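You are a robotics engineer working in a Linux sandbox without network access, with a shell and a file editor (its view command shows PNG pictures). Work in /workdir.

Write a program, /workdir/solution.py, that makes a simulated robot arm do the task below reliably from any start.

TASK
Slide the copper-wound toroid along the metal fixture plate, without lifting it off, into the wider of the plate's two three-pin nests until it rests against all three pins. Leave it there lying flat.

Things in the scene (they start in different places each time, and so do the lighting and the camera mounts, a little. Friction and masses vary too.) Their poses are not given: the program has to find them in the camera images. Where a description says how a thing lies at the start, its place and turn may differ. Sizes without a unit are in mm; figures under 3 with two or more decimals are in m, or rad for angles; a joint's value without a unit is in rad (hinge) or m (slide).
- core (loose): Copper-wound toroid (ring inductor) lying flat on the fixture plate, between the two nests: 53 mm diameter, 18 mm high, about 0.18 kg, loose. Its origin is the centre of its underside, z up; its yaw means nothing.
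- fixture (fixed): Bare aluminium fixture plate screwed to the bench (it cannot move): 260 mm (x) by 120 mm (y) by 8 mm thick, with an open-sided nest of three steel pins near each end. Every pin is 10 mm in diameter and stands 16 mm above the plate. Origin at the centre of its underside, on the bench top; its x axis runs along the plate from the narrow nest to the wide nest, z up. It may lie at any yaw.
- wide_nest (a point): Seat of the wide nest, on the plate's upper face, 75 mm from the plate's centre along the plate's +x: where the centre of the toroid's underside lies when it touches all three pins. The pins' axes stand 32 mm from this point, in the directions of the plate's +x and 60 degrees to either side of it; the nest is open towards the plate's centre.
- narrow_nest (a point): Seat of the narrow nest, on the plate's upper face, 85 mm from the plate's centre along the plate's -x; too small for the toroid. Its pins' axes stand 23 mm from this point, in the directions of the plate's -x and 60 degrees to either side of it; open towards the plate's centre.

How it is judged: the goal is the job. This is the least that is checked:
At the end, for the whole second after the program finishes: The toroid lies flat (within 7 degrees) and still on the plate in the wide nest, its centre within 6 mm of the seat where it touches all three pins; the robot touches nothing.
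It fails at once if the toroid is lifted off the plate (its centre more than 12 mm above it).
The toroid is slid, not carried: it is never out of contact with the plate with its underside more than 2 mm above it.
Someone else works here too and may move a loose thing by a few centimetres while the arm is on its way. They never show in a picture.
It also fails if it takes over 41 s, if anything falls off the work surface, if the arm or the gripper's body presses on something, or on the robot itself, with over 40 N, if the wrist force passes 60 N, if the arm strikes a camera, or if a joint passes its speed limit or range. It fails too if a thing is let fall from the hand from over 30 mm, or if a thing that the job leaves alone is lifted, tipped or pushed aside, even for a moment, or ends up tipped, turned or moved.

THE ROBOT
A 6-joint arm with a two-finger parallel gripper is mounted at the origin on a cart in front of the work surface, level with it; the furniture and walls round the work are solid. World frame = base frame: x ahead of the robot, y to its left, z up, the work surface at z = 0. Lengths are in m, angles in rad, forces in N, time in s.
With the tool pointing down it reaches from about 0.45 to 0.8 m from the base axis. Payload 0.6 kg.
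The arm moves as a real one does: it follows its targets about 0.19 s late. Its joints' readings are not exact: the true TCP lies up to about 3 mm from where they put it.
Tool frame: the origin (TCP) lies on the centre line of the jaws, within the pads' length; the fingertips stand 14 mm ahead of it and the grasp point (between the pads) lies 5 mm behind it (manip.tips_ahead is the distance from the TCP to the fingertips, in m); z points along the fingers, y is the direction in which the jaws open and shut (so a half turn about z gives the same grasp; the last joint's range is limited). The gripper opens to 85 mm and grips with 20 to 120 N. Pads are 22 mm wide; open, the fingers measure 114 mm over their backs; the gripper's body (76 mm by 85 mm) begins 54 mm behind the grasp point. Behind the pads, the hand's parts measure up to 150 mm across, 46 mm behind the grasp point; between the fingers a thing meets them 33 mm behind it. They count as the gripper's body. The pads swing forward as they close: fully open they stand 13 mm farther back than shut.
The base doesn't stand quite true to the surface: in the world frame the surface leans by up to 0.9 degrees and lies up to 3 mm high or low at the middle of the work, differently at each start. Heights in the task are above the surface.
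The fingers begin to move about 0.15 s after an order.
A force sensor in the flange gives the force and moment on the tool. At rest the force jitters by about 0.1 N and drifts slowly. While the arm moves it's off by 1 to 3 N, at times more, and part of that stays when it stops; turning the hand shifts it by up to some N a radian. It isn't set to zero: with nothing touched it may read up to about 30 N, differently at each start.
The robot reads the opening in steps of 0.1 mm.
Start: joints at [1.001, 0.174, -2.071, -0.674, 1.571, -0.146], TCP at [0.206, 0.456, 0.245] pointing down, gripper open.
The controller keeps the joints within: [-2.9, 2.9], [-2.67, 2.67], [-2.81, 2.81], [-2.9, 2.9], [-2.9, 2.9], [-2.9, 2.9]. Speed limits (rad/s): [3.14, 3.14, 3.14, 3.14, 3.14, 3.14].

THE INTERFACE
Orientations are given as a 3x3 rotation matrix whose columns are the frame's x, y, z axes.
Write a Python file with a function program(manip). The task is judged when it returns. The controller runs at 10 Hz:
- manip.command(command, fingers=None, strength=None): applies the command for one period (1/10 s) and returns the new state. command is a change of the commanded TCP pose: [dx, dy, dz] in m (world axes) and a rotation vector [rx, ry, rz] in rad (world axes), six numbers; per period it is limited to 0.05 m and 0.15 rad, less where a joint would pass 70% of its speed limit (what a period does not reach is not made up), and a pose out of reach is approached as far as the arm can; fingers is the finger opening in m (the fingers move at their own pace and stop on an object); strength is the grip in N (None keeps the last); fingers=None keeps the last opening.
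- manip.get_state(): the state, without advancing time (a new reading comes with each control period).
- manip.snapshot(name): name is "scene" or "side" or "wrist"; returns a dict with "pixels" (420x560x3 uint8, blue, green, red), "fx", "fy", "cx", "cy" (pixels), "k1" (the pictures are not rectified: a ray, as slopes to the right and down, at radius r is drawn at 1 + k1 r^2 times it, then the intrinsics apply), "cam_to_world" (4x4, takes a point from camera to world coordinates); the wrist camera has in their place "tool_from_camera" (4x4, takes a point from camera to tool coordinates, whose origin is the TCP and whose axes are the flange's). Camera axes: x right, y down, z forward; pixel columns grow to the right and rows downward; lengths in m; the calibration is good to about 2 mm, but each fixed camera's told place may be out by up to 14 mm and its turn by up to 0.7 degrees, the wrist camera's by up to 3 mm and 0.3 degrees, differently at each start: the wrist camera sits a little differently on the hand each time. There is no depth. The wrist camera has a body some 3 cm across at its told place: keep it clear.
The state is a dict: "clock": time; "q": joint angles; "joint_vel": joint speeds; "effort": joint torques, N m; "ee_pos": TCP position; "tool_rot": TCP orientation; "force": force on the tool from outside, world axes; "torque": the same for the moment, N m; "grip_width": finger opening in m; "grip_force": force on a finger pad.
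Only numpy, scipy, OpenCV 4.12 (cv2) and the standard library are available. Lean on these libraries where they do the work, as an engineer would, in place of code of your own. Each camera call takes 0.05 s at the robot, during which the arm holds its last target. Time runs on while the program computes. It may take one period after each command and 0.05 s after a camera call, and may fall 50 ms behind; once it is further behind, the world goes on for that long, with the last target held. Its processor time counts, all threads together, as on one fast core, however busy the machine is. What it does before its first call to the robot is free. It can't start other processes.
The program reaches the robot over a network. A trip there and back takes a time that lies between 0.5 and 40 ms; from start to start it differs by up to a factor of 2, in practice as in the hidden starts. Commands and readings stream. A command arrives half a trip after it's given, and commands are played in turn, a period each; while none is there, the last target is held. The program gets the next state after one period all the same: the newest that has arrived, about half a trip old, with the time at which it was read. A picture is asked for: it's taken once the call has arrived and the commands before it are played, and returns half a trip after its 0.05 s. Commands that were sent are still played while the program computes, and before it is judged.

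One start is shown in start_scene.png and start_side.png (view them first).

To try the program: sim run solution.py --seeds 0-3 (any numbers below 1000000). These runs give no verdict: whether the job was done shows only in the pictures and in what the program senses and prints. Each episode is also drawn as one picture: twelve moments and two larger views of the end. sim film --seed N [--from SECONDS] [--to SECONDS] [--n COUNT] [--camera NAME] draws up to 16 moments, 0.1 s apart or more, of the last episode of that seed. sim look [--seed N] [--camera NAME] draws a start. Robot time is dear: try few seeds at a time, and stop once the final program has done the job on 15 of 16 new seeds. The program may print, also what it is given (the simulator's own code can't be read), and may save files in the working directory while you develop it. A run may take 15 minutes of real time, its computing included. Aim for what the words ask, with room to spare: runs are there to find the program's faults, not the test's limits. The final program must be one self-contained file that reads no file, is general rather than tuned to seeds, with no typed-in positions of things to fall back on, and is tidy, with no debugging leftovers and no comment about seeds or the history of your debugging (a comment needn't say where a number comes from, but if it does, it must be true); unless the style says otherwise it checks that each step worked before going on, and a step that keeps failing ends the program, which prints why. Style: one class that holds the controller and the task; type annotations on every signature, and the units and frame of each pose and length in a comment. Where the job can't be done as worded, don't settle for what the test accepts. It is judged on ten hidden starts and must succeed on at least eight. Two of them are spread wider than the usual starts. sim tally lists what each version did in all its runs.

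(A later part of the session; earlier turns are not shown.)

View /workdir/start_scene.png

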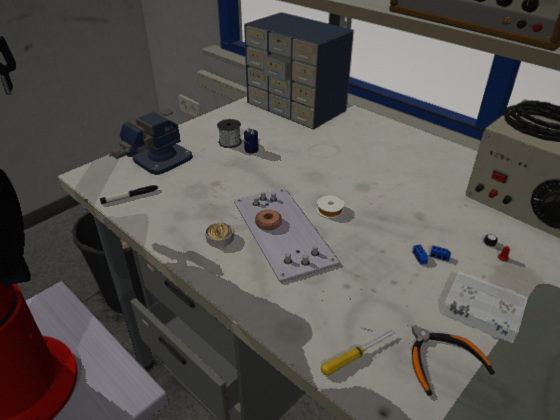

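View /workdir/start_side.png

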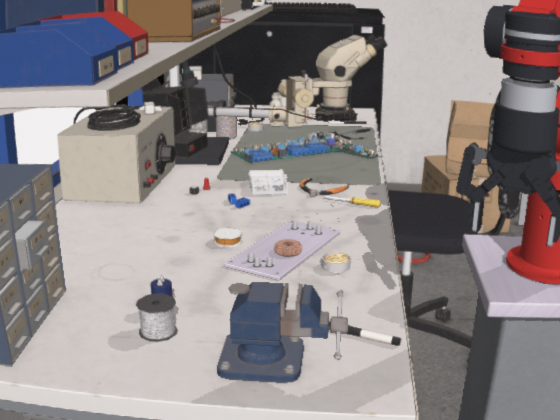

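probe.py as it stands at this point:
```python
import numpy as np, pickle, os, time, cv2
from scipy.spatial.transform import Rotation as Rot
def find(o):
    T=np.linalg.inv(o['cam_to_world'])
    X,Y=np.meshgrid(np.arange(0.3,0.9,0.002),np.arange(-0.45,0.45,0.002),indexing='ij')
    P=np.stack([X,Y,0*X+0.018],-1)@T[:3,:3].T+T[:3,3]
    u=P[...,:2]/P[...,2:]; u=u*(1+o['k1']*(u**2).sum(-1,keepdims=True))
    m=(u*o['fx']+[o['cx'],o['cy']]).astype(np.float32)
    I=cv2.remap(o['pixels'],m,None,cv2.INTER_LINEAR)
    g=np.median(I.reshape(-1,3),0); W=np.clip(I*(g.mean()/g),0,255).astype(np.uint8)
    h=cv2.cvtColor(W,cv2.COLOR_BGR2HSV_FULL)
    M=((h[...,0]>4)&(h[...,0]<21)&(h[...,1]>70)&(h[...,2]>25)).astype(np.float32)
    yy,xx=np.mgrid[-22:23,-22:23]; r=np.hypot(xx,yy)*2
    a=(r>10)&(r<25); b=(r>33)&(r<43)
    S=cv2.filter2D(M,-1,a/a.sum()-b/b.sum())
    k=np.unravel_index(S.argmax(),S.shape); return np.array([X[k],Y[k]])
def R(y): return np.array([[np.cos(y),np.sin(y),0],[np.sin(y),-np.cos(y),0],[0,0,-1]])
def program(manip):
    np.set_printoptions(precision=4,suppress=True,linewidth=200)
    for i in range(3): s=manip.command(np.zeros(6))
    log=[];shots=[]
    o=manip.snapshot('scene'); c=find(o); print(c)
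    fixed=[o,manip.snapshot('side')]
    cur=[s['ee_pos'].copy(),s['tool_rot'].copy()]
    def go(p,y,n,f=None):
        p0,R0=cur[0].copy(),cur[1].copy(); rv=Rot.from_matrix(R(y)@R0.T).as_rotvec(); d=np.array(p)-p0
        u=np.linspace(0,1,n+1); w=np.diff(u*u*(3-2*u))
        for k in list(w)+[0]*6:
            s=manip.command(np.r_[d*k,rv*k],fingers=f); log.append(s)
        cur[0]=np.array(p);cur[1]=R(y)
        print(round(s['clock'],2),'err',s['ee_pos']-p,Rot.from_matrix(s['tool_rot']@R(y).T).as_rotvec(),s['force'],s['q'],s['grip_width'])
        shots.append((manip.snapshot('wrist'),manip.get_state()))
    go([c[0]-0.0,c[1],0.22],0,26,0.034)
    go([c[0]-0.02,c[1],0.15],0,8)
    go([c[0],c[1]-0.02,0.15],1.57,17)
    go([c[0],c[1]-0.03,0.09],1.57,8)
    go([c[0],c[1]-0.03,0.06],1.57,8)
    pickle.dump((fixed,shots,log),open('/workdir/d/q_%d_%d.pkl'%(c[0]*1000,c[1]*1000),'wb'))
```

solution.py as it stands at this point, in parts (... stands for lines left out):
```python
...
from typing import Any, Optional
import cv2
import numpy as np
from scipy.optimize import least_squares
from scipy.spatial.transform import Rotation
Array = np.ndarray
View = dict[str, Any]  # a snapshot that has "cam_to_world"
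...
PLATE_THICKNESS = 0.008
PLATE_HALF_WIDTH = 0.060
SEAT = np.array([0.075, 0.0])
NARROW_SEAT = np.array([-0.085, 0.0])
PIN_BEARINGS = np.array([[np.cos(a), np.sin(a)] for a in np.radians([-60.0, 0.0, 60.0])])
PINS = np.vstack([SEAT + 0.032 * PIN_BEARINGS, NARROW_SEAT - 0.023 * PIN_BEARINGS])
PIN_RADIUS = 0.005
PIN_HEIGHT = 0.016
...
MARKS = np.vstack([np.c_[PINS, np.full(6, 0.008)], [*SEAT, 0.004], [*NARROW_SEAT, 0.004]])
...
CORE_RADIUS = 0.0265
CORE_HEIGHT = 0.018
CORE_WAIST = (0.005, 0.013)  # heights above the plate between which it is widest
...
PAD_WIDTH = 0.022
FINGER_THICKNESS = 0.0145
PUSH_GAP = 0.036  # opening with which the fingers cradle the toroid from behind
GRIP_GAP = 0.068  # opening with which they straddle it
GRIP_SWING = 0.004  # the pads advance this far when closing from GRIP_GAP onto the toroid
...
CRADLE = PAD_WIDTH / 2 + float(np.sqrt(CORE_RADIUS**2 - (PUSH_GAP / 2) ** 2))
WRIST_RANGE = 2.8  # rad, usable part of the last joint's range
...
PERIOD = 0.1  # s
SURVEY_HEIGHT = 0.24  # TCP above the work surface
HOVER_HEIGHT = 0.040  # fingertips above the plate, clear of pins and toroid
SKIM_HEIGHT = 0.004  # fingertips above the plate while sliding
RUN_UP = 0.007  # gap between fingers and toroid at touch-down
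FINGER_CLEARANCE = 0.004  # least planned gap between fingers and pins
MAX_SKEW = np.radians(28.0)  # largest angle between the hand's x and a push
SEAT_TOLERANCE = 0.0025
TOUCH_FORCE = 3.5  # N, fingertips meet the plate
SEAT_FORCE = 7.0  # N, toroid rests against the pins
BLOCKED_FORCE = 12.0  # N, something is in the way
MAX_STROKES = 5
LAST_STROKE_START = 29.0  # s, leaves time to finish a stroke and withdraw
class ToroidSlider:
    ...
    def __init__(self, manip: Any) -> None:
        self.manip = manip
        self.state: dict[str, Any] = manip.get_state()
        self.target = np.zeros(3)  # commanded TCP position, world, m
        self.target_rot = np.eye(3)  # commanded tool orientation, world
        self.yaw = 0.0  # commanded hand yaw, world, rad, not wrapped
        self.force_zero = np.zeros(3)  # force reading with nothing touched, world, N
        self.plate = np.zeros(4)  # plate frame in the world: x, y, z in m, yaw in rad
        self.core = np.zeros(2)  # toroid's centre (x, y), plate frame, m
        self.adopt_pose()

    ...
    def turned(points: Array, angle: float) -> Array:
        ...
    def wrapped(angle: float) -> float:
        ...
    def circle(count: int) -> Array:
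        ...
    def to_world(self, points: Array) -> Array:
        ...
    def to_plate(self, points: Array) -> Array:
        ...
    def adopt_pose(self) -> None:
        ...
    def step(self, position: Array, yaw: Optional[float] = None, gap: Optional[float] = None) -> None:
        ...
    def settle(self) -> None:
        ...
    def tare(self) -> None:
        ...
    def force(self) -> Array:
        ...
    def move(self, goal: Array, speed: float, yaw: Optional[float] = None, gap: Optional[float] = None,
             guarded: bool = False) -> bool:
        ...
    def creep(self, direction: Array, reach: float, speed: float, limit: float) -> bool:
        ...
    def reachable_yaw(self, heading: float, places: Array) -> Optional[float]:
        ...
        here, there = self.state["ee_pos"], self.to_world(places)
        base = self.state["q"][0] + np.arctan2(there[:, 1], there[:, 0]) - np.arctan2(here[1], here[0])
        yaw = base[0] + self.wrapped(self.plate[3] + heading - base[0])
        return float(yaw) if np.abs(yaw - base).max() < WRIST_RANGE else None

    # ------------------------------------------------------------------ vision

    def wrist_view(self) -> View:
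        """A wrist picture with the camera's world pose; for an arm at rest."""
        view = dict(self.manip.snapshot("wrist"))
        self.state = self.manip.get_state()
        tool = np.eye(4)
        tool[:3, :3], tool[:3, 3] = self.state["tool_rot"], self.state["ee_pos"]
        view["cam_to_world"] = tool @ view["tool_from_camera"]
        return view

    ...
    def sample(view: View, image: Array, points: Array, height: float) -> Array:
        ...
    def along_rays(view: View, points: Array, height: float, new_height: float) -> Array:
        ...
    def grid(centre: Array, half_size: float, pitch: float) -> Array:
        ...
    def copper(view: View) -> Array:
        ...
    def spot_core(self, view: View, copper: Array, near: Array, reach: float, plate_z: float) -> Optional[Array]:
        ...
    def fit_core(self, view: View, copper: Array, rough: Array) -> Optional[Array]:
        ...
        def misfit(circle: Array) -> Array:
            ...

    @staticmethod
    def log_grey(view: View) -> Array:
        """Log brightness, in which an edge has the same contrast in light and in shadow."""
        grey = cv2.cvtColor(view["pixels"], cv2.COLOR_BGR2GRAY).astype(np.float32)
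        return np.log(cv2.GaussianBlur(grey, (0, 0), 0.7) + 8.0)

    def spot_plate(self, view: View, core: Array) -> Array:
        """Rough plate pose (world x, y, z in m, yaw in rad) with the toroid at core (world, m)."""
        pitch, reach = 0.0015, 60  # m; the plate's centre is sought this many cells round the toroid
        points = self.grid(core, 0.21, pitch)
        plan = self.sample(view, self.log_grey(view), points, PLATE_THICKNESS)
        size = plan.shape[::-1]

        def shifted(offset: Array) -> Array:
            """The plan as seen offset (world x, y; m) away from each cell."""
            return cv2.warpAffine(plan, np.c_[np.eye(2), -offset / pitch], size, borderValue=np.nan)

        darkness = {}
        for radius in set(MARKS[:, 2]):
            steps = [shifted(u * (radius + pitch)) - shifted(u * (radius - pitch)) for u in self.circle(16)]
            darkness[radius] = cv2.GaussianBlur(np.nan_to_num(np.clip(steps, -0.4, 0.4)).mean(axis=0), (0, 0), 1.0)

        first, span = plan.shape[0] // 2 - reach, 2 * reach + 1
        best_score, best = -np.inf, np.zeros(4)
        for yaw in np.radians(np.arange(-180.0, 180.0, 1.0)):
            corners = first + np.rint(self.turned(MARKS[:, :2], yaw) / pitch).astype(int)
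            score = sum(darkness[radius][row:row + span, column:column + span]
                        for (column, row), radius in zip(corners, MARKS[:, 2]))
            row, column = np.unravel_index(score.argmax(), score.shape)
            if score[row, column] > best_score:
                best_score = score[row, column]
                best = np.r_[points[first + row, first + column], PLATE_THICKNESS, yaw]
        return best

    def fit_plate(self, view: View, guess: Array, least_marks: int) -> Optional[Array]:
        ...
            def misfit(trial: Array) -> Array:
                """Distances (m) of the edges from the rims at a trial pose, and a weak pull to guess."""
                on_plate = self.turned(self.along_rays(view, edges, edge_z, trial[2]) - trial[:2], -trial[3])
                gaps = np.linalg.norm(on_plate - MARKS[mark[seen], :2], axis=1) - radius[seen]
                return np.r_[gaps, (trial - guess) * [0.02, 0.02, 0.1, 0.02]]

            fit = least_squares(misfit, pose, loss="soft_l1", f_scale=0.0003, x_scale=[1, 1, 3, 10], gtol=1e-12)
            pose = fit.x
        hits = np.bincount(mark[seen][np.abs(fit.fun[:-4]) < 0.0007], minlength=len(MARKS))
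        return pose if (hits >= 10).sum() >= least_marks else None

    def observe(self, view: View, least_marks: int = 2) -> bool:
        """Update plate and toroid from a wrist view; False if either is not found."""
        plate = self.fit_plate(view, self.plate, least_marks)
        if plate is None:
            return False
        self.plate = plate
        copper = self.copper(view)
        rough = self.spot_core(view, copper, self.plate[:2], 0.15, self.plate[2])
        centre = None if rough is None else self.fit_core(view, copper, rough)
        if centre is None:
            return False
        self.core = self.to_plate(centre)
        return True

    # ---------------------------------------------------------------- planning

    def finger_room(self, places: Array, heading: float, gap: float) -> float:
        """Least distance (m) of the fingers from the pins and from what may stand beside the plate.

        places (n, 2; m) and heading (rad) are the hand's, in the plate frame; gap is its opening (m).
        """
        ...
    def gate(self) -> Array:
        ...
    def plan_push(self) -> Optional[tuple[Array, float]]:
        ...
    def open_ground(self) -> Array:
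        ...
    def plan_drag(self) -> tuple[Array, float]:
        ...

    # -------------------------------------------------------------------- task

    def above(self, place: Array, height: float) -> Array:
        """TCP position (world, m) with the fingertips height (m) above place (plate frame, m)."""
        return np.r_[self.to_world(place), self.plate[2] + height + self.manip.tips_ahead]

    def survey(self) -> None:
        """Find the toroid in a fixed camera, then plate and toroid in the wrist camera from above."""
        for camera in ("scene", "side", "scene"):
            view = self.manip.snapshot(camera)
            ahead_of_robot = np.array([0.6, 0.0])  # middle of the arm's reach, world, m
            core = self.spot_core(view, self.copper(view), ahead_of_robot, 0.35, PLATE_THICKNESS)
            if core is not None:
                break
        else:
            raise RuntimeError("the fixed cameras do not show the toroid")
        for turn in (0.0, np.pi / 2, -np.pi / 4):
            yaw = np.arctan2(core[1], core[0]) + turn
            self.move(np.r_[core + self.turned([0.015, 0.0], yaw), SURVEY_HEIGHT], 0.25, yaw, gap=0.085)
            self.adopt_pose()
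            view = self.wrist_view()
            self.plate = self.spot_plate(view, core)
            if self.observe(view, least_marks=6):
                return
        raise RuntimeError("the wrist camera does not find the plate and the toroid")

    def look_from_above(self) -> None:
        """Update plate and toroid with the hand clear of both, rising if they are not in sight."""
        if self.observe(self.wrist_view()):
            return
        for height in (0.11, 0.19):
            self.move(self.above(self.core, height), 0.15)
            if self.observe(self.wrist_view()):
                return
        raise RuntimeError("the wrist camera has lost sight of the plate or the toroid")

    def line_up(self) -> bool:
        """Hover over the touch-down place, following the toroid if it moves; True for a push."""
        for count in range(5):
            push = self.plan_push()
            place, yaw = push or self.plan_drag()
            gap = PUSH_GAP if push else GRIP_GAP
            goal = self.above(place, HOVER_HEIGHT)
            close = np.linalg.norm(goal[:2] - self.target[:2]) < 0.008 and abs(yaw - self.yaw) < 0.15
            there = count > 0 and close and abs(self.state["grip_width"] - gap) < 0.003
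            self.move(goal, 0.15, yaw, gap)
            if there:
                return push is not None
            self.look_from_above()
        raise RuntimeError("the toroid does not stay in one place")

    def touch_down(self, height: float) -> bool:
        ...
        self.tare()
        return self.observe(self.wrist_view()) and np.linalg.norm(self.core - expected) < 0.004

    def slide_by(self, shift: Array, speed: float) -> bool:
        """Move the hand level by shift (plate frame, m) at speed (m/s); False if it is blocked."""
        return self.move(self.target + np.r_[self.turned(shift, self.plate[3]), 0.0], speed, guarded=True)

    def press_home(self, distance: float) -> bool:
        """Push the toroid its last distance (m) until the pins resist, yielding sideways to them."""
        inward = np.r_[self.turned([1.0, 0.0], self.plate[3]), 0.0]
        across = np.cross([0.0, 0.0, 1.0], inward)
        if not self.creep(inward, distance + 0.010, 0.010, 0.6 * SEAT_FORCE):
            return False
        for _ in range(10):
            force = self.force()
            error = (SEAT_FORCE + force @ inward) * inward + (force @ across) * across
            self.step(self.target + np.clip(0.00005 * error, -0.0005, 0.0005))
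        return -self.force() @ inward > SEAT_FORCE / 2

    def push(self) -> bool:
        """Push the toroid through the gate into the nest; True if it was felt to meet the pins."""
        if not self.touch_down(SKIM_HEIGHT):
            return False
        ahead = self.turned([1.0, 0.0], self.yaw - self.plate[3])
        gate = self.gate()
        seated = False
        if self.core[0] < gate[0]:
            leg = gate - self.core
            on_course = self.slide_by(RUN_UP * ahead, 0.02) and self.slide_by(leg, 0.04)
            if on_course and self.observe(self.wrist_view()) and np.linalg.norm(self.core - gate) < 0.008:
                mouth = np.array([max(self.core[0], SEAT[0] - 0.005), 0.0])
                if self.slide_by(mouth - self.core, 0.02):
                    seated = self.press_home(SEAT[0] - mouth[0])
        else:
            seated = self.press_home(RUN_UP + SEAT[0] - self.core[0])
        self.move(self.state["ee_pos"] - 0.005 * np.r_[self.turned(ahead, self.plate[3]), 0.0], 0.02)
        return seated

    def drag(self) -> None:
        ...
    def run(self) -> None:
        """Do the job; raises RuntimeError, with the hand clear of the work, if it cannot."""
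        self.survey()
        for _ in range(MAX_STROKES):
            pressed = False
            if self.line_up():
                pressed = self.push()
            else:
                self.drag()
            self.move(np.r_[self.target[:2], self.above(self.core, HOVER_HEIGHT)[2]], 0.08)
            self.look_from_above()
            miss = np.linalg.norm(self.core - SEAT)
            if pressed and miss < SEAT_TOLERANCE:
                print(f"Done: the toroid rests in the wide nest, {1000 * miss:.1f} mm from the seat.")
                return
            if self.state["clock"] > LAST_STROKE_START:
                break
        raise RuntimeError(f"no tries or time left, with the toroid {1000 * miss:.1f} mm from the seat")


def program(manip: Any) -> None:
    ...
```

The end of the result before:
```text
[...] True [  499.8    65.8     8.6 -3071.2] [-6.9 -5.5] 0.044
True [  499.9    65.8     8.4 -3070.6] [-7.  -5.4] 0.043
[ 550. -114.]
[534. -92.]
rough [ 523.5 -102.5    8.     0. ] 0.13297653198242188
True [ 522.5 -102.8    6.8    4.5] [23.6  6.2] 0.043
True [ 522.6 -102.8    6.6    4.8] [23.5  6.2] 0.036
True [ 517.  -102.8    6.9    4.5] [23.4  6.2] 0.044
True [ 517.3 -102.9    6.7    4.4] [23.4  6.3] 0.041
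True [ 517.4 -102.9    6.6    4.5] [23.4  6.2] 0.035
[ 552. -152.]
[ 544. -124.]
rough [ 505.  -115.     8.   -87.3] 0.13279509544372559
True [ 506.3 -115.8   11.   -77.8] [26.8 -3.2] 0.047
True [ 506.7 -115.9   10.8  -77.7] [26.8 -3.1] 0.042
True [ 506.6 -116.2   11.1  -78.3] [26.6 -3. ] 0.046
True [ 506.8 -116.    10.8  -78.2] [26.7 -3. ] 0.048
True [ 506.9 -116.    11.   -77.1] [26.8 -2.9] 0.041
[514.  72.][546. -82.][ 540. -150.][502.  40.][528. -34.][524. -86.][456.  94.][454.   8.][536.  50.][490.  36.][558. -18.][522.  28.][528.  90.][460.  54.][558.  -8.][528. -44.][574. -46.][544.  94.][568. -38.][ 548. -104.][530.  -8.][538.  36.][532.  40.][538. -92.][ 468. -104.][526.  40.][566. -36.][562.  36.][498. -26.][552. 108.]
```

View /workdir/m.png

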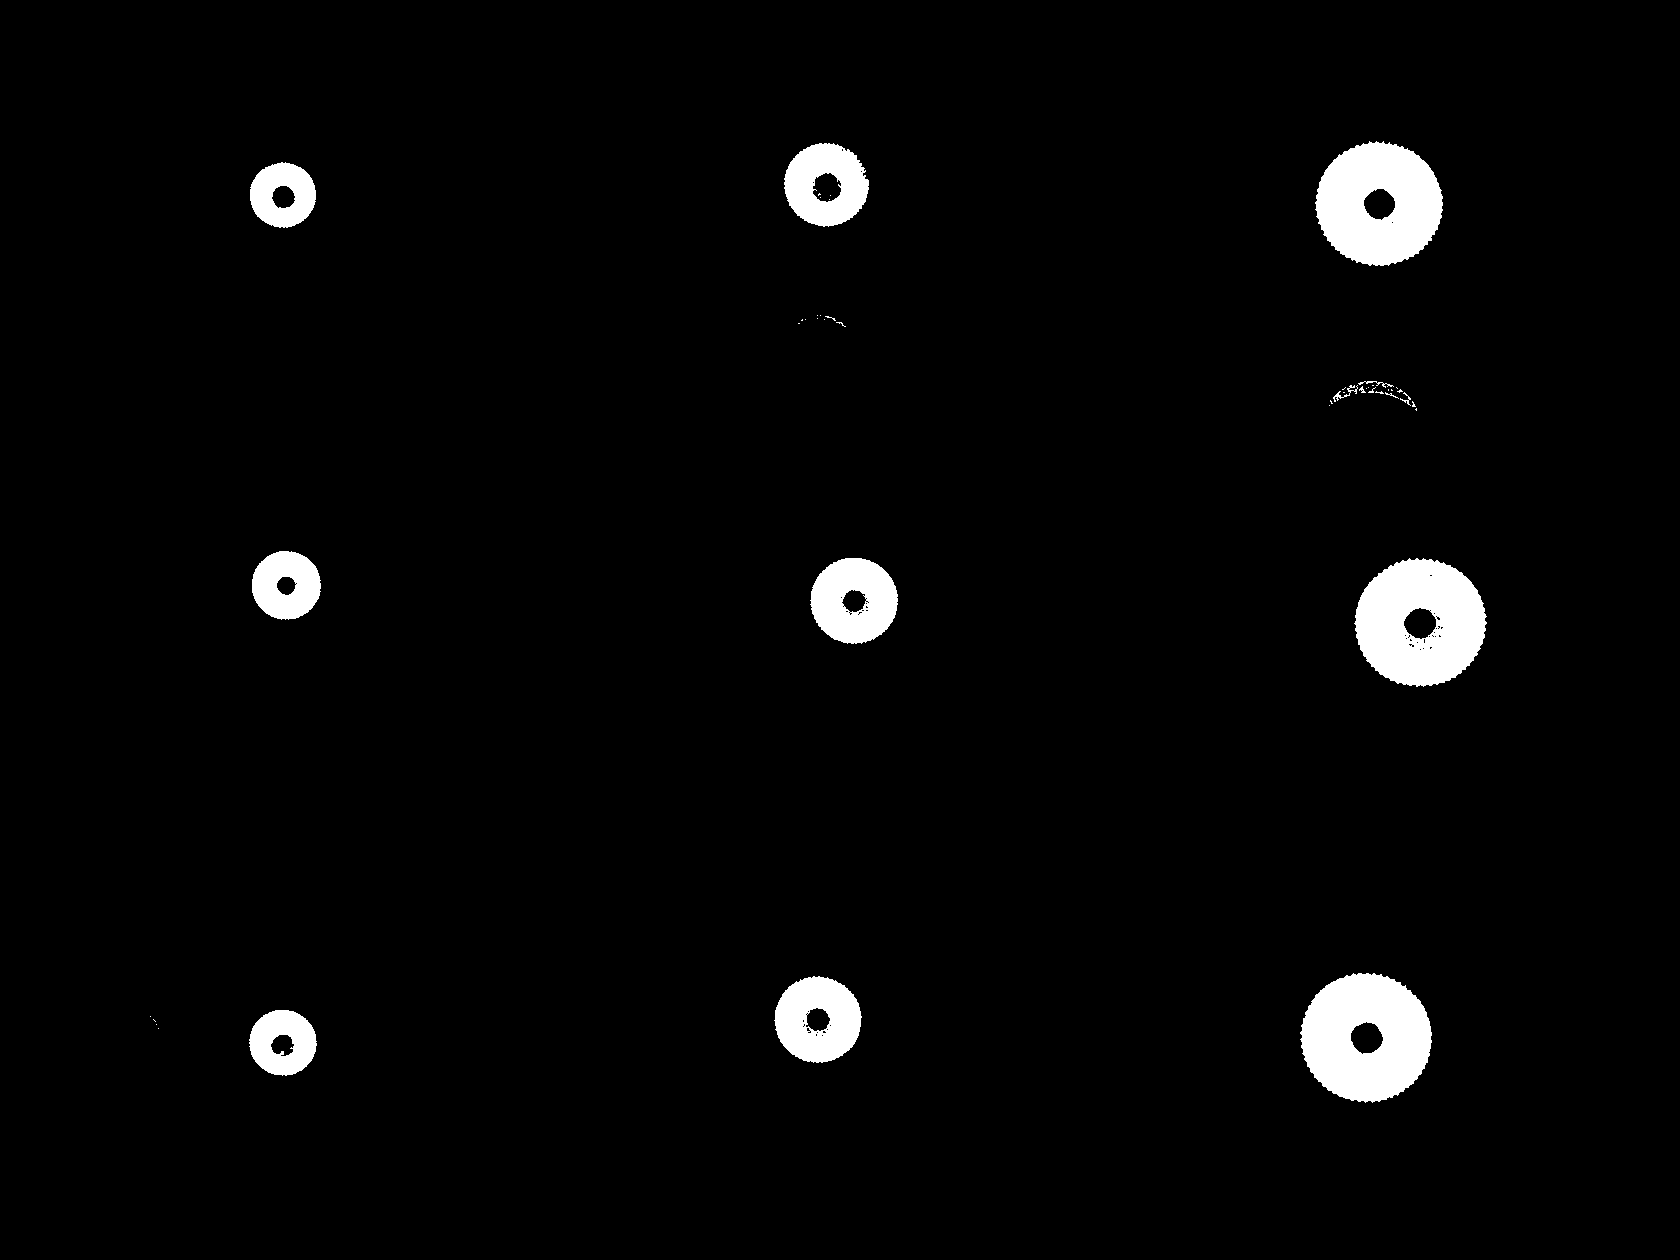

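```bash
cd /workdir; python3 - <<'E'
s=open('solution.py').read()
def rep(a,b):
    global s
    assert s.count(a)==1,a
    s=s.replace(a,b)
def between(a,b,new):
    global s
    i=s.index(a); j=s.index(b,i); s=s[:i]+new+s[j:]
rep("""        self.plate = np.zeros(4)""","""        self.camera_shift = np.zeros(2)  # wrist camera's true place less its told one, hand x, y, m
        self.plate = np.zeros(4)""")
rep("""        view["cam_to_world"] = tool @ view["tool_from_camera"]
""","""        tool[:2, 3] += self.turned(self.camera_shift, self.yaw)
        view["cam_to_world"] = tool @ view["tool_from_camera"]
""")
rep("[0.02, 0.02, 0.1, 0.02]","[0.02, 0.02, 0.1, 0.1]")
between("    def observe(","    # ---------------------------------------------------------------- planning",'''    def find_core(self, view: View) -> bool:
        """Update the toroid's place on the plate from a wrist view; False if it is not found."""
        copper = self.copper(view)
        rough = self.spot_core(view, copper, self.plate[:2], 0.15, self.plate[2])
        centre = None if rough is None else self.fit_core(view, copper, rough)
        if centre is not None:
            self.core = self.to_plate(centre)
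        return centre is not None

    def observe(self) -> bool:
        """Take a wrist picture and update the toroid, and the plate if a nest is in sight.

        Returns False if the toroid is not found.
        """
        view = self.wrist_view()
        plate = self.fit_plate(view, self.plate, least_marks=3)
        if plate is not None:
            self.plate = plate
        return self.find_core(view)

''')
between("    def survey(","    def line_up(",'''    def spot_from_afar(self) -> Array:
        """Rough centre (world x, y; m) of the toroid from a fixed camera."""
        middle_of_reach = np.array([0.6, 0.0])  # world, m
        for camera in ("scene", "side", "scene"):
            view = self.manip.snapshot(camera)
            core = self.spot_core(view, self.copper(view), middle_of_reach, 0.35, PLATE_THICKNESS)
            if core is not None:
                return core
        raise RuntimeError("the fixed cameras do not show the toroid")

    def survey(self, near: Array, yaw: float) -> None:
        """Find plate and toroid from high above near (world x, y; m) at a hand yaw (world, rad)."""
        for shift in ([0.02, 0.0], [0.04, 0.04], [0.0, -0.04]):  # hand frame, m
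            self.move(np.r_[near + self.turned(shift, yaw), SURVEY_HEIGHT], 0.25, yaw, gap=0.085)
            self.adopt_pose()
            view = self.wrist_view()
            plate = self.fit_plate(view, self.spot_plate(view, near), least_marks=6)
            if plate is not None:
                self.plate = plate
                if self.find_core(view):
                    return
        raise RuntimeError("the wrist camera does not find the plate and the toroid")

    def calibrate_camera(self) -> None:
        """Survey again with the hand turned: the plate's apparent shift shows the camera's offset."""
        first_centre, first_yaw = self.plate[:2], self.yaw
        turn = (self.plan_push() or self.plan_drag())[1] - first_yaw
        self.survey(first_centre, first_yaw + np.copysign(max(abs(turn), 0.9), turn))
        swing = (self.turned(np.eye(2), self.yaw) - self.turned(np.eye(2), first_yaw)).T
        self.camera_shift = np.linalg.solve(swing, first_centre - self.plate[:2])
        if np.linalg.norm(self.camera_shift) > 0.012:
            raise RuntimeError("two views of the plate disagree")
        self.plate[:2] += self.turned(self.camera_shift, self.yaw)

    def look_from_above(self) -> None:
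        """Update plate and toroid with the hand clear of both, rising if the toroid is not in sight."""
        if self.observe():
            return
        for height in (0.11, 0.19):  # m
            self.move(self.above(self.core, height), 0.15)
            if self.observe():
                return
        raise RuntimeError("the wrist camera has lost sight of the toroid")

''')
s=s.replace("self.observe(self.wrist_view())","self.observe()")
rep("""        self.survey()
""","""        core = self.spot_from_afar()
        self.survey(core, np.arctan2(core[1], core[0]))
        self.calibrate_camera()
""")
rep("with the toroid at core (world, m)","within 0.09 m of near (world, m)")
rep("def spot_plate(self, view: View, core: Array)","def spot_plate(self, view: View, near: Array)")
rep("self.grid(core, 0.21, pitch)","self.grid(near, 0.21, pitch)")
rep("this many cells round the toroid","this many cells round near")
open('solution.py','w').write(s)
E
cat > hooks.py <<'E'

import pickle, os
np.set_printoptions(precision=1,suppress=True,linewidth=200)
LOG=[];VIEWS=[];CUR=['']
def _wrap(name):
    f=getattr(ToroidSlider,name)
    def g(self,*a,**k):
        old=CUR[0];CUR[0]=name
        r=f(self,*a,**k);CUR[0]=old
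        if name=='wrist_view': VIEWS.append((self.state['clock'],r,self.plate.copy())); return r
        if name=='fit_plate':
            if r is None: print('     (no plate)')
            return r
        x=''
        if name in('find_core',): x=f"plate {self.plate*1e3} core {self.core*1e3} inhand {self.turned(self.to_world(self.core)-self.state['ee_pos'][:2],-self.yaw)*1e3}"
        if name=='calibrate_camera': x=self.camera_shift*1e3
        if name=='line_up': x=f"heading {np.degrees(self.wrapped(self.yaw-self.plate[3])):.0f} q6 {self.state['q'][5]:.2f}"
        if name in('creep','press_home','slide_by'): x=f"F {self.turned(self.force()[:2],-self.plate[3])} {self.force()[2]:.1f} tip {1e3*(self.state['ee_pos'][2]-self.plate[2]-.014):.1f}"
        print(f"{self.state['clock']:.1f} {name} {r} {x}")
        return r
    setattr(ToroidSlider,name,g)
for n in 'wrist_view fit_plate find_core calibrate_camera line_up touch_down creep press_home slide_by drag'.split(): _wrap(n)
_step=ToroidSlider.step
def step(self,*a,**k):
    _step(self,*a,**k); LOG.append((CUR[0],self.state,self.target.copy(),self.force().copy(),self.plate.copy()))
ToroidSlider.step=step
def program(manip):
    S=ToroidSlider(manip)
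    try:
        if 'setup' in globals(): setup(S)
        S.run()
    except RuntimeError as e: print('STOP',e)
    n=len([f for f in os.listdir('/workdir/d') if f[0]=='r']); fn=f'/workdir/d/r{n}_{int(S.plate[0]*1e3)}.pkl'
    pickle.dump((LOG,VIEWS),open(fn,'wb')); print(fn)
E
cat solution.py hooks.py > dbg.py; sim run dbg.py --seeds 1,24
```

```text
seed 1: ran (22.82 s, 0.17 s of it while the program computed)
  peaks (forces smoothed over 0.04 s; joint_speed as a share of its limit): {'wrist_N': 25.76, 'joint_speed': 0.41}
  printed:
    2.8 find_core True plate [  500.9    68.9    10.6 -3074.5] core [-6.8 -5.5] inhand [-29.8  -2.2]
    6.8 find_core True plate [  504.2    64.9     7.5 -3076.5] core [-6.8 -5.3] inhand [-29.7   1.8]
    6.8 calibrate_camera None [ 1.1 -2.4]
    8.7 find_core True plate [  502.8    67.      6.3 -3076.8] core [-6.6 -5.4] inhand [37.2 -0.4]
    9.4 line_up True heading 18 q6 2.79
    12.3 creep True F [7.9 1.2] 11.5 tip -1.5
         (no plate)
    13.4 find_core True plate [  502.8    67.      6.3 -3076.8] core [-6.8 -5.5] inhand [37.2  0. ]
    13.4 touch_down True 
    14.2 slide_by True F [-0.2 -0.5] 0.0 tip 2.5
    16.2 slide_by True F [-0.1  0.1] 0.5 tip 2.6
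    16.3 find_core True plate [  502.6    67.1     8.3 -3076.1] core [54.2 -0.2] inhand [30.1 -0.3]
    17.5 slide_by True F [-0.7 -0.3] 0.6 tip 0.7
    18.5 creep True F [-4.8  0. ] 0.3 tip 1.5
    19.5 press_home True F [-8.6 -0.3] 0.2 tip 2.4
    21.5 find_core True plate [  502.8    66.8     9.4 -3076.4] core [76.1 -0.4] inhand [33.5  0. ]
    Done: the toroid rests in the wide nest, 1.1 mm from the seat.
    /workdir/d/r1_502.pkl
seed 24: ran (20.22 s, 0.19 s of it while the program computed)
  peaks (forces smoothed over 0.04 s; joint_speed as a share of its limit): {'wrist_N': 23.35, 'joint_speed': 0.41}
  printed:
    3.4 find_core True plate [ 522.8 -103.2    6.6    5.1] core [23.6  6. ] inhand [-7.4 -4.1]
    5.2 find_core True plate [ 519.7 -101.6    7.1    3.4] core [23.6  6.4] inhand [ 0.8 -7.4]
    5.2 calibrate_camera None [-2.7 -2.9]
    7.4 find_core True plate [ 519.9 -105.8    6.     4.8] core [23.5  6.1] inhand [37.5 -0.6]
    8.1 line_up True heading -4 q6 -0.27
    10.9 creep True F [-5.1  1.1] 8.5 tip -0.7
         (no plate)
    12.0 find_core True plate [ 519.9 -105.8    6.     4.8] core [23.3  6. ] inhand [37.4 -0. ]
    12.0 touch_down True 
    12.8 slide_by True F [-0.  -0.4] -0.1 tip 3.4
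    14.2 slide_by True F [-1.   0.2] 0.9 tip 3.3
    14.3 find_core True plate [ 519.8 -106.     7.3    4.9] core [61.   0.2] inhand [29.5 -0.2]
    15.2 slide_by True F [-0.1  0.3] 0.7 tip 2.0
    16.1 creep True F [-6.5  0.1] 4.6 tip 1.6
    17.1 press_home True F [-7.9 -0.5] 6.2 tip 1.4
    18.9 find_core True plate [ 519.7 -106.     6.8    5.8] core [75.6  0.4] inhand [33.5  0.4]
    Done: the toroid rests in the wide nest, 0.7 mm from the seat.
    /workdir/d/r0_519.pkl
seed 1 drawn, picture: /workdir/pics/film_6_1.png
seed 24 drawn, picture: /workdir/pics/film_6_24.png
2 run
```

View /workdir/pics/film_6_24.png

```bash
cd /workdir; cat > t6.py <<'E'
import cv2,numpy as np,pickle,sys
from solution import *
np.set_printoptions(precision=1,suppress=True,linewidth=200)
T=ToroidSlider.turned
L,V=pickle.load(open(sys.argv[1],'rb')); a,b=map(float,sys.argv[2:4]); P=L[-1][4]
f=lambda p:np.r_[T(p[:2]-P[:2],-P[3]),p[2]-P[2]-.014]*1e3
for n,s,t,F,_ in L:
    if a<s['clock']<b: print(f"{s['clock']:.1f} {n:10}",f(t),f(s['ee_pos']),np.r_[T(F[:2],-P[3]),F[2]],round(s['grip_width']*1e3,1),round(s['grip_force'],1))
I=[v[1]['pixels'] for v in V][-6:]; I+=[0*I[0]]*(6-len(I))
cv2.imwrite('m.png',np.vstack([np.hstack(I[:3]),np.hstack(I[3:])]))
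E
python3 t6.py d/r1_502.pkl 11 13.5;python3 t6.py d/r1_502.pkl 17.4 20.5; echo; python3 t6.py d/r0_519.pkl 9.8 18
```

View /workdir/m.png

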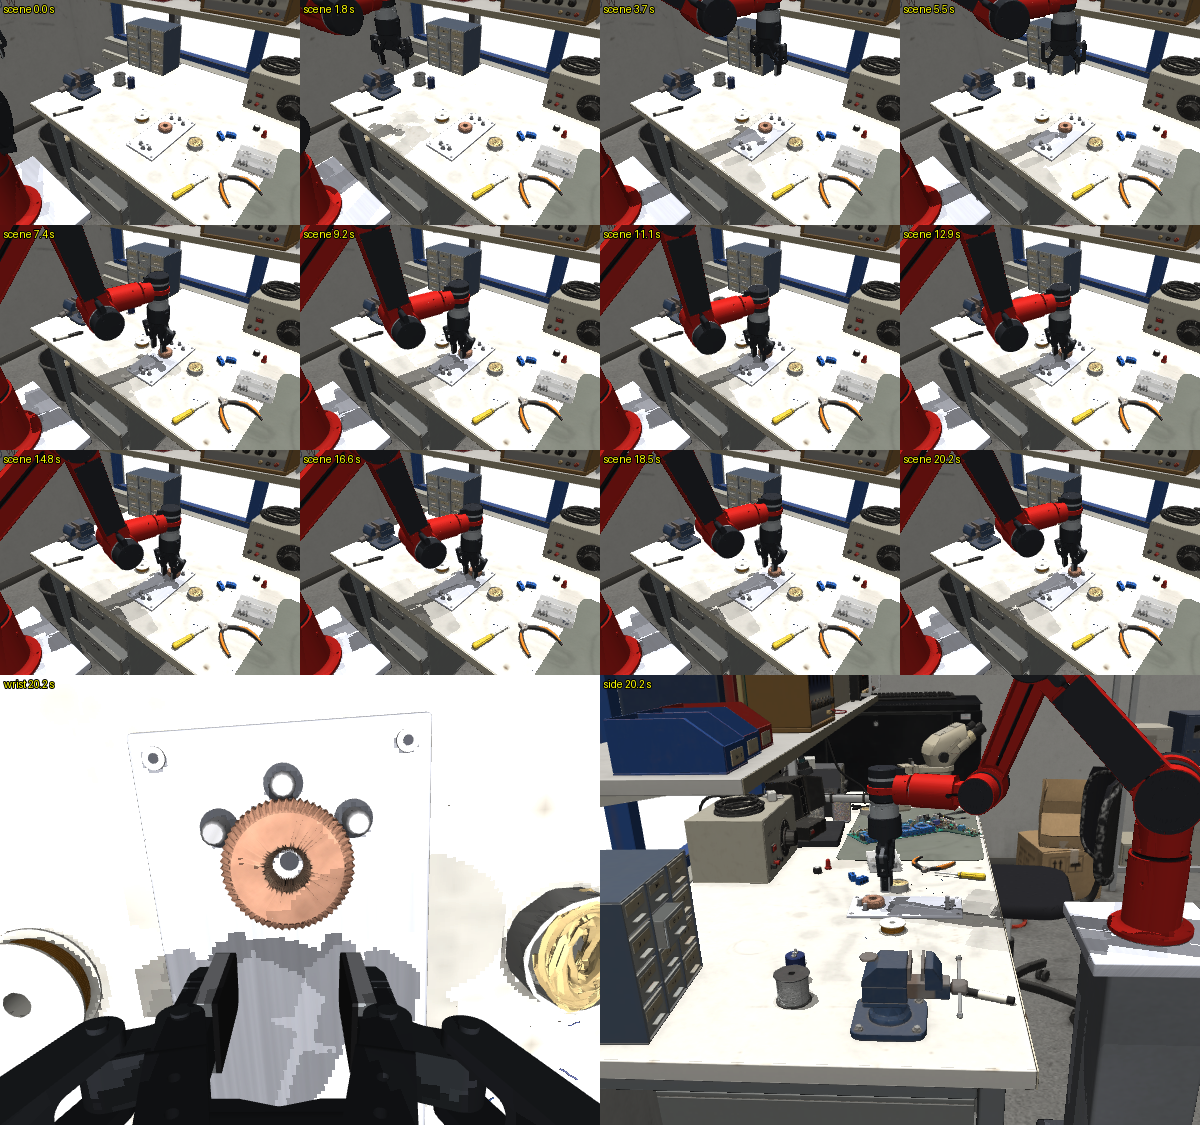

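```text
11.0 touch_down [-42.4 -16.8   5. ] [-42.5 -16.8   5.3] [-0.7 -0.1  0.2] 36.0 0.0
11.1 touch_down [-42.4 -16.8   5. ] [-42.4 -16.8   5.2] [-0.6 -0.1  0.2] 36.0 0.0
11.2 touch_down [-42.4 -16.8   5. ] [-42.4 -16.9   5.1] [-0.5  0.2  0.1] 36.0 0.0
11.3 creep      [-42.4 -16.8   4. ] [-42.4 -16.9   5.1] [ 0.  -0.1 -0.1] 36.0 0.0
11.4 creep      [-42.4 -16.8   3. ] [-42.4 -16.9   4.6] [ 0.4  0.2 -0.3] 36.0 0.0
11.5 creep      [-42.4 -16.8   2. ] [-42.3 -16.9   3.8] [-0.1  0.6 -0.1] 36.0 0.0
11.6 creep      [-42.4 -16.8   1. ] [-42.3 -16.9   2.8] [ 0.4  0.1 -0.2] 36.0 0.0
11.7 creep      [-42.4 -16.8   0. ] [-42.3 -16.9   1.8] [ 0.1  0.3 -0.6] 36.0 0.0
11.8 creep      [-42.4 -16.8  -1. ] [-42.3 -16.9   0.8] [0.5 0.3 0. ] 36.0 0.0
11.9 creep      [-42.4 -16.8  -2. ] [-42.3 -16.9  -0.1] [ 0.1  0.5 -0. ] 36.0 0.0
12.0 creep      [-42.4 -16.8  -3. ] [-42.4 -16.9  -1.1] [-0.2  0.6 -0.1] 36.0 0.0
12.1 creep      [-42.4 -16.8  -4. ] [-42.4 -16.9  -2.1] [ 0.4  0.3 -0.2] 36.0 0.0
12.2 creep      [-42.4 -16.8  -5. ] [-42.4 -16.9  -3.1] [ 0.6 -0.3  0.1] 36.0 0.0
12.3 creep      [-42.4 -16.8  -6. ] [-42.5 -16.9  -3.4] [ 7.9  1.1 11.5] 36.0 5.7
12.4 touch_down [-42.4 -16.8  -4.9] [-42.5 -16.9  -3.5] [14.9  1.7 20.1] 36.0 9.8
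12.5 touch_down [-42.4 -16.8  -2.7] [-42.5 -16.9  -3.5] [16.2  1.6 21.3] 36.0 10.5
12.6 touch_down [-42.4 -16.8  -0.5] [-42.5 -16.9  -3.4] [ 9.   0.7 11.1] 36.0 5.1
12.7 touch_down [-42.4 -16.8   0.6] [-42.5 -16.9  -2.8] [0.7 0.2 0.4] 36.0 0.0
12.8 touch_down [-42.4 -16.8   0.6] [-43.  -16.9  -0.9] [ 0.1  0.1 -0.3] 36.0 0.0
12.9 touch_down [-42.4 -16.8   0.6] [-42.8 -16.9   0. ] [ 0.1 -0.4 -0.5] 36.0 0.0
13.0 touch_down [-42.4 -16.8   0.6] [-42.5 -16.9   0.2] [ 0.1  0.1 -0.3] 36.0 0.0
13.1 touch_down [-42.4 -16.8   0.6] [-42.4 -16.9   0.4] [ 0.2  0.2 -0.1] 36.0 0.0
13.2 touch_down [-42.4 -16.8   0.6] [-42.4 -16.9   0.4] [ 0.3  0.1 -0.4] 36.0 0.0
13.3 touch_down [-42.4 -16.8   0.6] [-42.4 -16.9   0.5] [ 0.2 -0.1 -0.4] 36.0 0.0
13.5 slide_by   [-41.3 -16.5   0.6] [-42.3 -16.9   0.5] [-0.1 -0.  -0. ] 36.0 0.0
17.5 slide_by   [41.4 -9.   0.6] [41.2 -9.   0.7] [-0.7 -0.3  0.6] 36.0 0.2
17.6 creep      [42.4 -9.   0.6] [41.3 -9.   0.7] [-0.5 -0.3  0.3] 36.0 0.2
17.7 creep      [43.4 -9.   0.6] [41.8 -9.   0.6] [-0.3 -0.3  0.1] 36.0 0.2
17.8 creep      [44.4 -9.   0.6] [42.7 -9.   0.6] [-0.6 -0.7  0.3] 36.0 0.2
17.9 creep      [45.4 -9.   0.6] [43.6 -9.   0.6] [-1.2 -0.7  0.8] 36.0 0.2
18.0 creep      [46.4 -9.   0.6] [44.6 -9.   0.6] [-0.5 -0.6 -0. ] 36.0 0.2
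18.1 creep      [47.4 -9.   0.6] [45.6 -9.   0.6] [-0.8 -0.5  0.4] 36.0 0.2
18.2 creep      [48.4 -9.   0.6] [46.6 -9.   0.6] [-0.6  0.2  0.6] 36.0 0.2
18.3 creep      [49.4 -9.   0.6] [47.3 -9.1  0.7] [-2.   0.1  0.2] 36.0 0.6
18.4 creep      [50.4 -9.   0.6] [47.7 -9.1  1. ] [-3.3 -0.2 -0.1] 36.0 1.4
18.5 creep      [51.4 -9.   0.6] [48.1 -9.   1.5] [-4.8  0.   0.3] 36.0 2.4
18.6 press_home [51.5 -9.   0.6] [48.4 -9.   1.9] [-6.8 -0.1  0. ] 36.0 3.3
18.7 press_home [51.5 -9.   0.6] [48.5 -9.   2.3] [-8.  -0.4  0.3] 36.0 3.6
18.8 press_home [51.5 -9.   0.6] [48.5 -9.   2.4] [-8.3 -0.1  0.3] 36.0 3.7
18.9 press_home [51.4 -9.   0.6] [48.6 -9.   2.4] [-8.3 -0.1  0.3] 36.0 3.8
19.0 press_home [51.3 -9.   0.6] [48.6 -9.   2.4] [-8.6 -0.1  0.2] 36.0 3.8
19.1 press_home [51.3 -9.   0.6] [48.6 -9.   2.4] [-8.4 -0.4  0.2] 36.0 3.8
19.2 press_home [51.2 -9.   0.6] [48.6 -9.   2.4] [-8.4 -0.3  0.2] 36.0 3.8
19.3 press_home [51.1 -9.1  0.6] [48.6 -9.   2.4] [-8.2 -0.   0.1] 36.0 3.8
19.4 press_home [51.1 -9.1  0.6] [48.6 -9.   2.4] [-8.2 -0.4  0.2] 36.0 3.8
19.5 press_home [51.  -9.1  0.6] [48.6 -9.   2.4] [-8.6 -0.3  0.2] 36.0 3.8
19.6            [49.9 -9.3  0.9] [48.6 -9.   2.4] [-8.3 -0.2  0.3] 36.0 3.8
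19.7            [47.4 -9.8  1.5] [48.5 -9.   2.1] [-7.  -0.3  0.8] 36.0 3.6
19.8            [ 44.9 -10.3   2.2] [48.2 -9.   1.4] [-5.2  0.   0.2] 36.0 2.7
19.9            [ 43.8 -10.5   2.4] [47.7 -9.2  0.9] [-2.3  0.9 -0.7] 36.0 1.5
20.0            [ 43.8 -10.5   2.4] [46.9 -9.7  0.8] [-0.1  0.3 -0.1] 36.0 0.2
20.1            [ 43.8 -10.5   2.4] [ 45.7 -10.2   1.4] [ 1.1 -0.2 -0. ] 36.0 0.0
20.2            [ 43.8 -10.5   2.4] [ 44.9 -10.4   1.8] [ 0.4 -0.4 -0.2] 36.0 0.0
20.3            [ 43.8 -10.5   2.4] [ 44.5 -10.4   2.1] [ 0.5 -0.  -0.4] 36.0 0.0
20.4            [ 43.8 -10.5   2.4] [ 44.2 -10.4   2.2] [ 0.8 -0.2 -0.6] 36.0 0.0
20.5            [ 43.8 -10.5   2.4] [ 44.1 -10.5   2.3] [ 0.2 -0.  -0.7] 36.0 0.0

9.8 touch_down [-13.9   8.9   5.6] [-13.8   8.8   5.8] [-0.4  0.2  0.4] 36.0 0.0
9.9 touch_down [-13.9   8.9   5.6] [-13.8   8.8   5.8] [-0.3  0.6  0.5] 36.0 0.0
10.0 creep      [-13.9   8.9   4.6] [-13.8   8.9   5.7] [-0.1  0.3  0.2] 36.0 0.0
10.1 creep      [-13.9   8.9   3.6] [-13.8   8.9   5.3] [ 0.2 -0.1  0. ] 36.0 0.0
10.2 creep      [-13.9   8.9   2.6] [-13.9   8.8   4.4] [-0.4 -0.1  0.2] 36.0 0.0
10.3 creep      [-13.9   8.9   1.6] [-13.9   8.8   3.4] [-0.3 -0.1 -0.1] 36.0 0.0
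10.4 creep      [-13.9   8.9   0.6] [-13.9   8.8   2.5] [-0.2 -0.5 -0.2] 36.0 0.0
10.5 creep      [-13.9   8.9  -0.4] [-13.9   8.8   1.5] [-0.2 -0.9 -0.3] 36.0 0.0
10.6 creep      [-13.9   8.9  -1.4] [-13.9   8.8   0.5] [ 0.1 -0.3  0.2] 36.0 0.0
10.7 creep      [-13.9   8.9  -2.4] [-13.9   8.8  -0.5] [ 0.2 -0.2 -0. ] 36.0 0.0
10.8 creep      [-13.9   8.9  -3.4] [-13.9   8.8  -1.5] [ 0.3 -0.   0.1] 36.0 0.0
10.9 creep      [-13.9   8.9  -4.4] [-13.8   8.8  -2. ] [-5.1  1.1  8.5] 36.0 4.6
11.0 touch_down [-13.9   8.9  -3.4] [-13.8   8.8  -2.1] [-12.7   2.8  19. ] 36.0 9.6
11.1 touch_down [-13.9   8.9  -1.2] [-13.8   8.8  -2.1] [-13.    2.7  19.7] 36.0 9.7
11.2 touch_down [-13.9   8.9   1. ] [-13.8   8.8  -2. ] [-6.5  1.5  8.3] 36.0 4.2
11.3 touch_down [-13.9   8.9   2. ] [-13.8   8.7  -1.2] [-0.  -0.4 -0.5] 36.0 0.0
11.4 touch_down [-13.9   8.9   2. ] [-13.3   8.6   0.7] [ 0.2 -0.  -0.3] 36.0 0.0
11.5 touch_down [-13.9   8.9   2. ] [-13.5   8.7   1.5] [ 0.2 -0.6 -0.4] 36.0 0.0
11.6 touch_down [-13.9   8.9   2. ] [-13.7   8.7   1.7] [ 0.2 -0.2 -0.2] 36.0 0.0
11.7 touch_down [-13.9   8.9   2. ] [-13.8   8.8   1.9] [ 0.1 -0.2 -0.4] 36.0 0.0
11.8 touch_down [-13.9   8.9   2. ] [-13.9   8.8   1.9] [ 0.4 -0.2 -0.7] 36.0 0.0
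11.9 touch_down [-13.9   8.9   2. ] [-13.9   8.8   1.9] [ 0.5 -0.1 -0.5] 36.0 0.0
12.1 slide_by   [-12.8   8.8   2. ] [-13.9   8.8   2. ] [ 0.  -0.1  0. ] 36.0 0.0
12.2 slide_by   [-10.4   8.6   2. ] [-14.1   8.9   1.6] [-0.4 -0.  -0. ] 36.0 0.0
12.3 slide_by   [-8.   8.5  2. ] [-12.4   8.5   2. ] [-0.7  0.6  0. ] 36.0 0.0
12.4 slide_by   [-6.9  8.4  2. ] [-9.8  8.3  2.6] [-0.9  0.3  0.2] 36.0 0.0
12.5 slide_by   [-6.9  8.4  2. ] [-8.1  8.2  2.5] [-0.2 -0.2 -0.1] 36.0 0.0
12.6 slide_by   [-6.9  8.4  2. ] [-7.4  8.3  2.3] [-0.5 -0.2  0.2] 36.0 0.0
12.7 slide_by   [-6.9  8.4  2. ] [-7.1  8.4  2.1] [-0.3 -0.2  0.2] 36.0 0.0
12.8 slide_by   [-6.9  8.4  2. ] [-7.   8.4  2. ] [-0.  -0.4 -0.1] 36.0 0.0
12.9 slide_by   [-5.8  8.2  2. ] [-7.   8.4  2. ] [-0.5 -0.3  0.2] 36.0 0.0
13.0 slide_by   [-2.8  7.7  2. ] [-6.5  8.3  1.9] [-0.6 -0.3 -0.2] 36.0 0.0
13.1 slide_by   [1.5 7.1 2. ] [-4.8  8.1  1.8] [-2.1  0.2  0.5] 36.0 0.2
13.2 slide_by   [6.8 6.2 2. ] [-1.6  7.6  1.9] [-0.5  0.1  0.4] 36.0 0.1
13.3 slide_by   [12.5  5.4  2. ] [2.7 6.9 1.9] [-1.3 -0.9  0.6] 36.0 0.1
13.4 slide_by   [18.2  4.5  2. ] [7.9 6.1 1.9] [-0.9 -0.6  0.4] 36.0 0.1
13.5 slide_by   [23.5  3.6  2. ] [13.4  5.2  1.9] [-0.9  0.1  0.1] 36.0 0.1
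13.6 slide_by   [27.8  3.   2. ] [18.8  4.4  1.8] [-1.8  0.5  0.4] 36.0 0.1
13.7 slide_by   [30.8  2.5  2. ] [23.6  3.6  1.9] [-1.  -0.2 -0.1] 36.0 0.1
13.8 slide_by   [31.9  2.3  2. ] [27.5  3.   1.9] [-0.4 -0.5  1.5] 36.0 0.1
13.9 slide_by   [31.9  2.3  2. ] [29.9  2.7  1.9] [-1.2 -0.1  1.2] 36.0 0.1
14.0 slide_by   [31.9  2.3  2. ] [31.   2.5  1.9] [-1.1  0.2  1. ] 36.0 0.2
14.1 slide_by   [31.9  2.3  2. ] [31.4  2.4  1.9] [-1.   0.3  1.1] 36.0 0.2
14.2 slide_by   [31.9  2.3  2. ] [31.6  2.4  1.9] [-1.   0.2  0.9] 36.0 0.2
14.4 slide_by   [32.8  2.3  2. ] [31.7  2.4  1.9] [-0.9  0.4  0.7] 36.0 0.2
14.5 slide_by   [35.   2.3  2. ] [32.2  2.4  1.9] [-0.6  0.2  0.8] 36.0 0.2
14.6 slide_by   [37.7  2.2  2. ] [33.6  2.3  1.9] [-1.  -0.1  0.3] 36.0 0.2
14.7 slide_by   [39.9  2.2  2. ] [35.7  2.3  1.9] [-0.6  0.4 -0.4] 36.0 0.2
14.8 slide_by   [40.8  2.2  2. ] [37.9  2.2  2. ] [-1.1  0.1  0.2] 36.0 0.1
14.9 slide_by   [40.8  2.2  2. ] [39.5  2.2  2. ] [-0.6 -0.1  0.6] 36.0 0.1
15.0 slide_by   [40.8  2.2  2. ] [40.3  2.2  2. ] [-0.6 -0.2  0.6] 36.0 0.2
15.1 slide_by   [40.8  2.2  2. ] [40.6  2.2  2. ] [-0.7  0.3  0.7] 36.0 0.2
15.2 slide_by   [40.8  2.2  2. ] [40.7  2.2  2. ] [-0.1  0.3  0.7] 36.0 0.2
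15.3 creep      [41.8  2.2  2. ] [40.7  2.2  2. ] [-0.2  0.5  0.7] 36.0 0.2
15.4 creep      [42.8  2.2  2. ] [41.2  2.2  2. ] [-0.7 -0.2  0.7] 36.0 0.2
15.5 creep      [43.8  2.2  2. ] [42.   2.2  2. ] [-0.8  0.5  0.4] 36.0 0.2
15.6 creep      [44.8  2.2  2. ] [43.   2.2  2. ] [-0.9  0.1  0.6] 36.0 0.2
15.7 creep      [45.8  2.2  2. ] [43.9  2.2  2. ] [-0.5  0.1  0.7] 36.0 0.2
15.8 creep      [46.8  2.2  2. ] [44.9  2.2  2. ] [-0.6 -0.4  0.8] 36.0 0.2
15.9 creep      [47.8  2.2  2. ] [45.9  2.2  2. ] [-1.  -0.6  0.4] 36.0 0.2
16.0 creep      [48.8  2.2  2. ] [46.6  2.1  1.8] [-2.8 -0.4  1.7] 36.0 0.9
16.1 creep      [49.8  2.2  2. ] [47.1  2.   1.6] [-6.5  0.1  4.6] 36.0 2.6
16.2 press_home [49.9  2.2  2. ] [47.5  1.9  1.4] [-10.9   0.1   7.7] 36.0 4.6
16.3 press_home [49.7  2.2  2. ] [47.6  1.8  1.3] [-12.8   0.5   9.4] 36.0 5.6
16.4 press_home [49.4  2.2  2. ] [47.7  1.8  1.3] [-13.3   0.5   9.4] 36.0 5.8
16.5 press_home [49.1  2.2  2. ] [47.7  1.8  1.3] [-12.9   0.6   9.4] 36.0 5.8
16.6 press_home [48.8  2.2  2. ] [47.7  1.8  1.3] [-13.4   0.4   9.6] 36.0 5.8
16.7 press_home [48.4  2.3  2. ] [47.6  1.9  1.3] [-12.5   0.2   9.1] 36.0 5.5
16.8 press_home [48.2  2.3  2. ] [47.6  1.9  1.3] [-11.1  -0.1   8.4] 36.0 4.9
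16.9 press_home [48.   2.3  2. ] [47.5  1.9  1.3] [-9.5 -0.5  7.1] 36.0 4.4
17.0 press_home [47.8  2.2  2. ] [47.4  1.9  1.3] [-8.3 -0.3  6.4] 36.0 4.0
17.1 press_home [47.8  2.2  2. ] [47.4  1.9  1.4] [-7.9 -0.5  6.2] 36.0 3.7
17.2            [46.9  2.2  1.9] [47.3  1.9  1.4] [-6.9 -0.9  5.7] 36.0 3.4
17.3            [45.1  2.2  1.7] [47.2  2.   1.4] [-5.1 -1.3  4.4] 36.0 2.7
17.4            [43.2  2.3  1.4] [46.7  2.3  1.5] [-1.8 -1.1  1.5] 36.0 1.0
17.5            [42.4  2.3  1.4] [44.9  3.1  0.9] [-0.1 -0.5 -0.1] 36.0 0.0
17.6            [42.4  2.3  1.4] [43.4  2.9  1. ] [-0.4  0.3  0.2] 36.0 0.0
17.7            [42.4  2.3  1.4] [42.9  2.7  1.2] [-0.6  0.5 -0.3] 36.0 0.0
17.8            [42.4  2.3  1.4] [42.6  2.5  1.3] [-0.2  0.3 -0.1] 36.0 0.0
17.9            [42.4  2.3  1.4] [42.5  2.4  1.4] [ 0.   0.2 -0.1] 36.0 0.0
18.0            [42.4  2.3  5.4] [42.4  2.4  1.4] [ 0.1 -0.2 -0.2] 36.0 0.0
```

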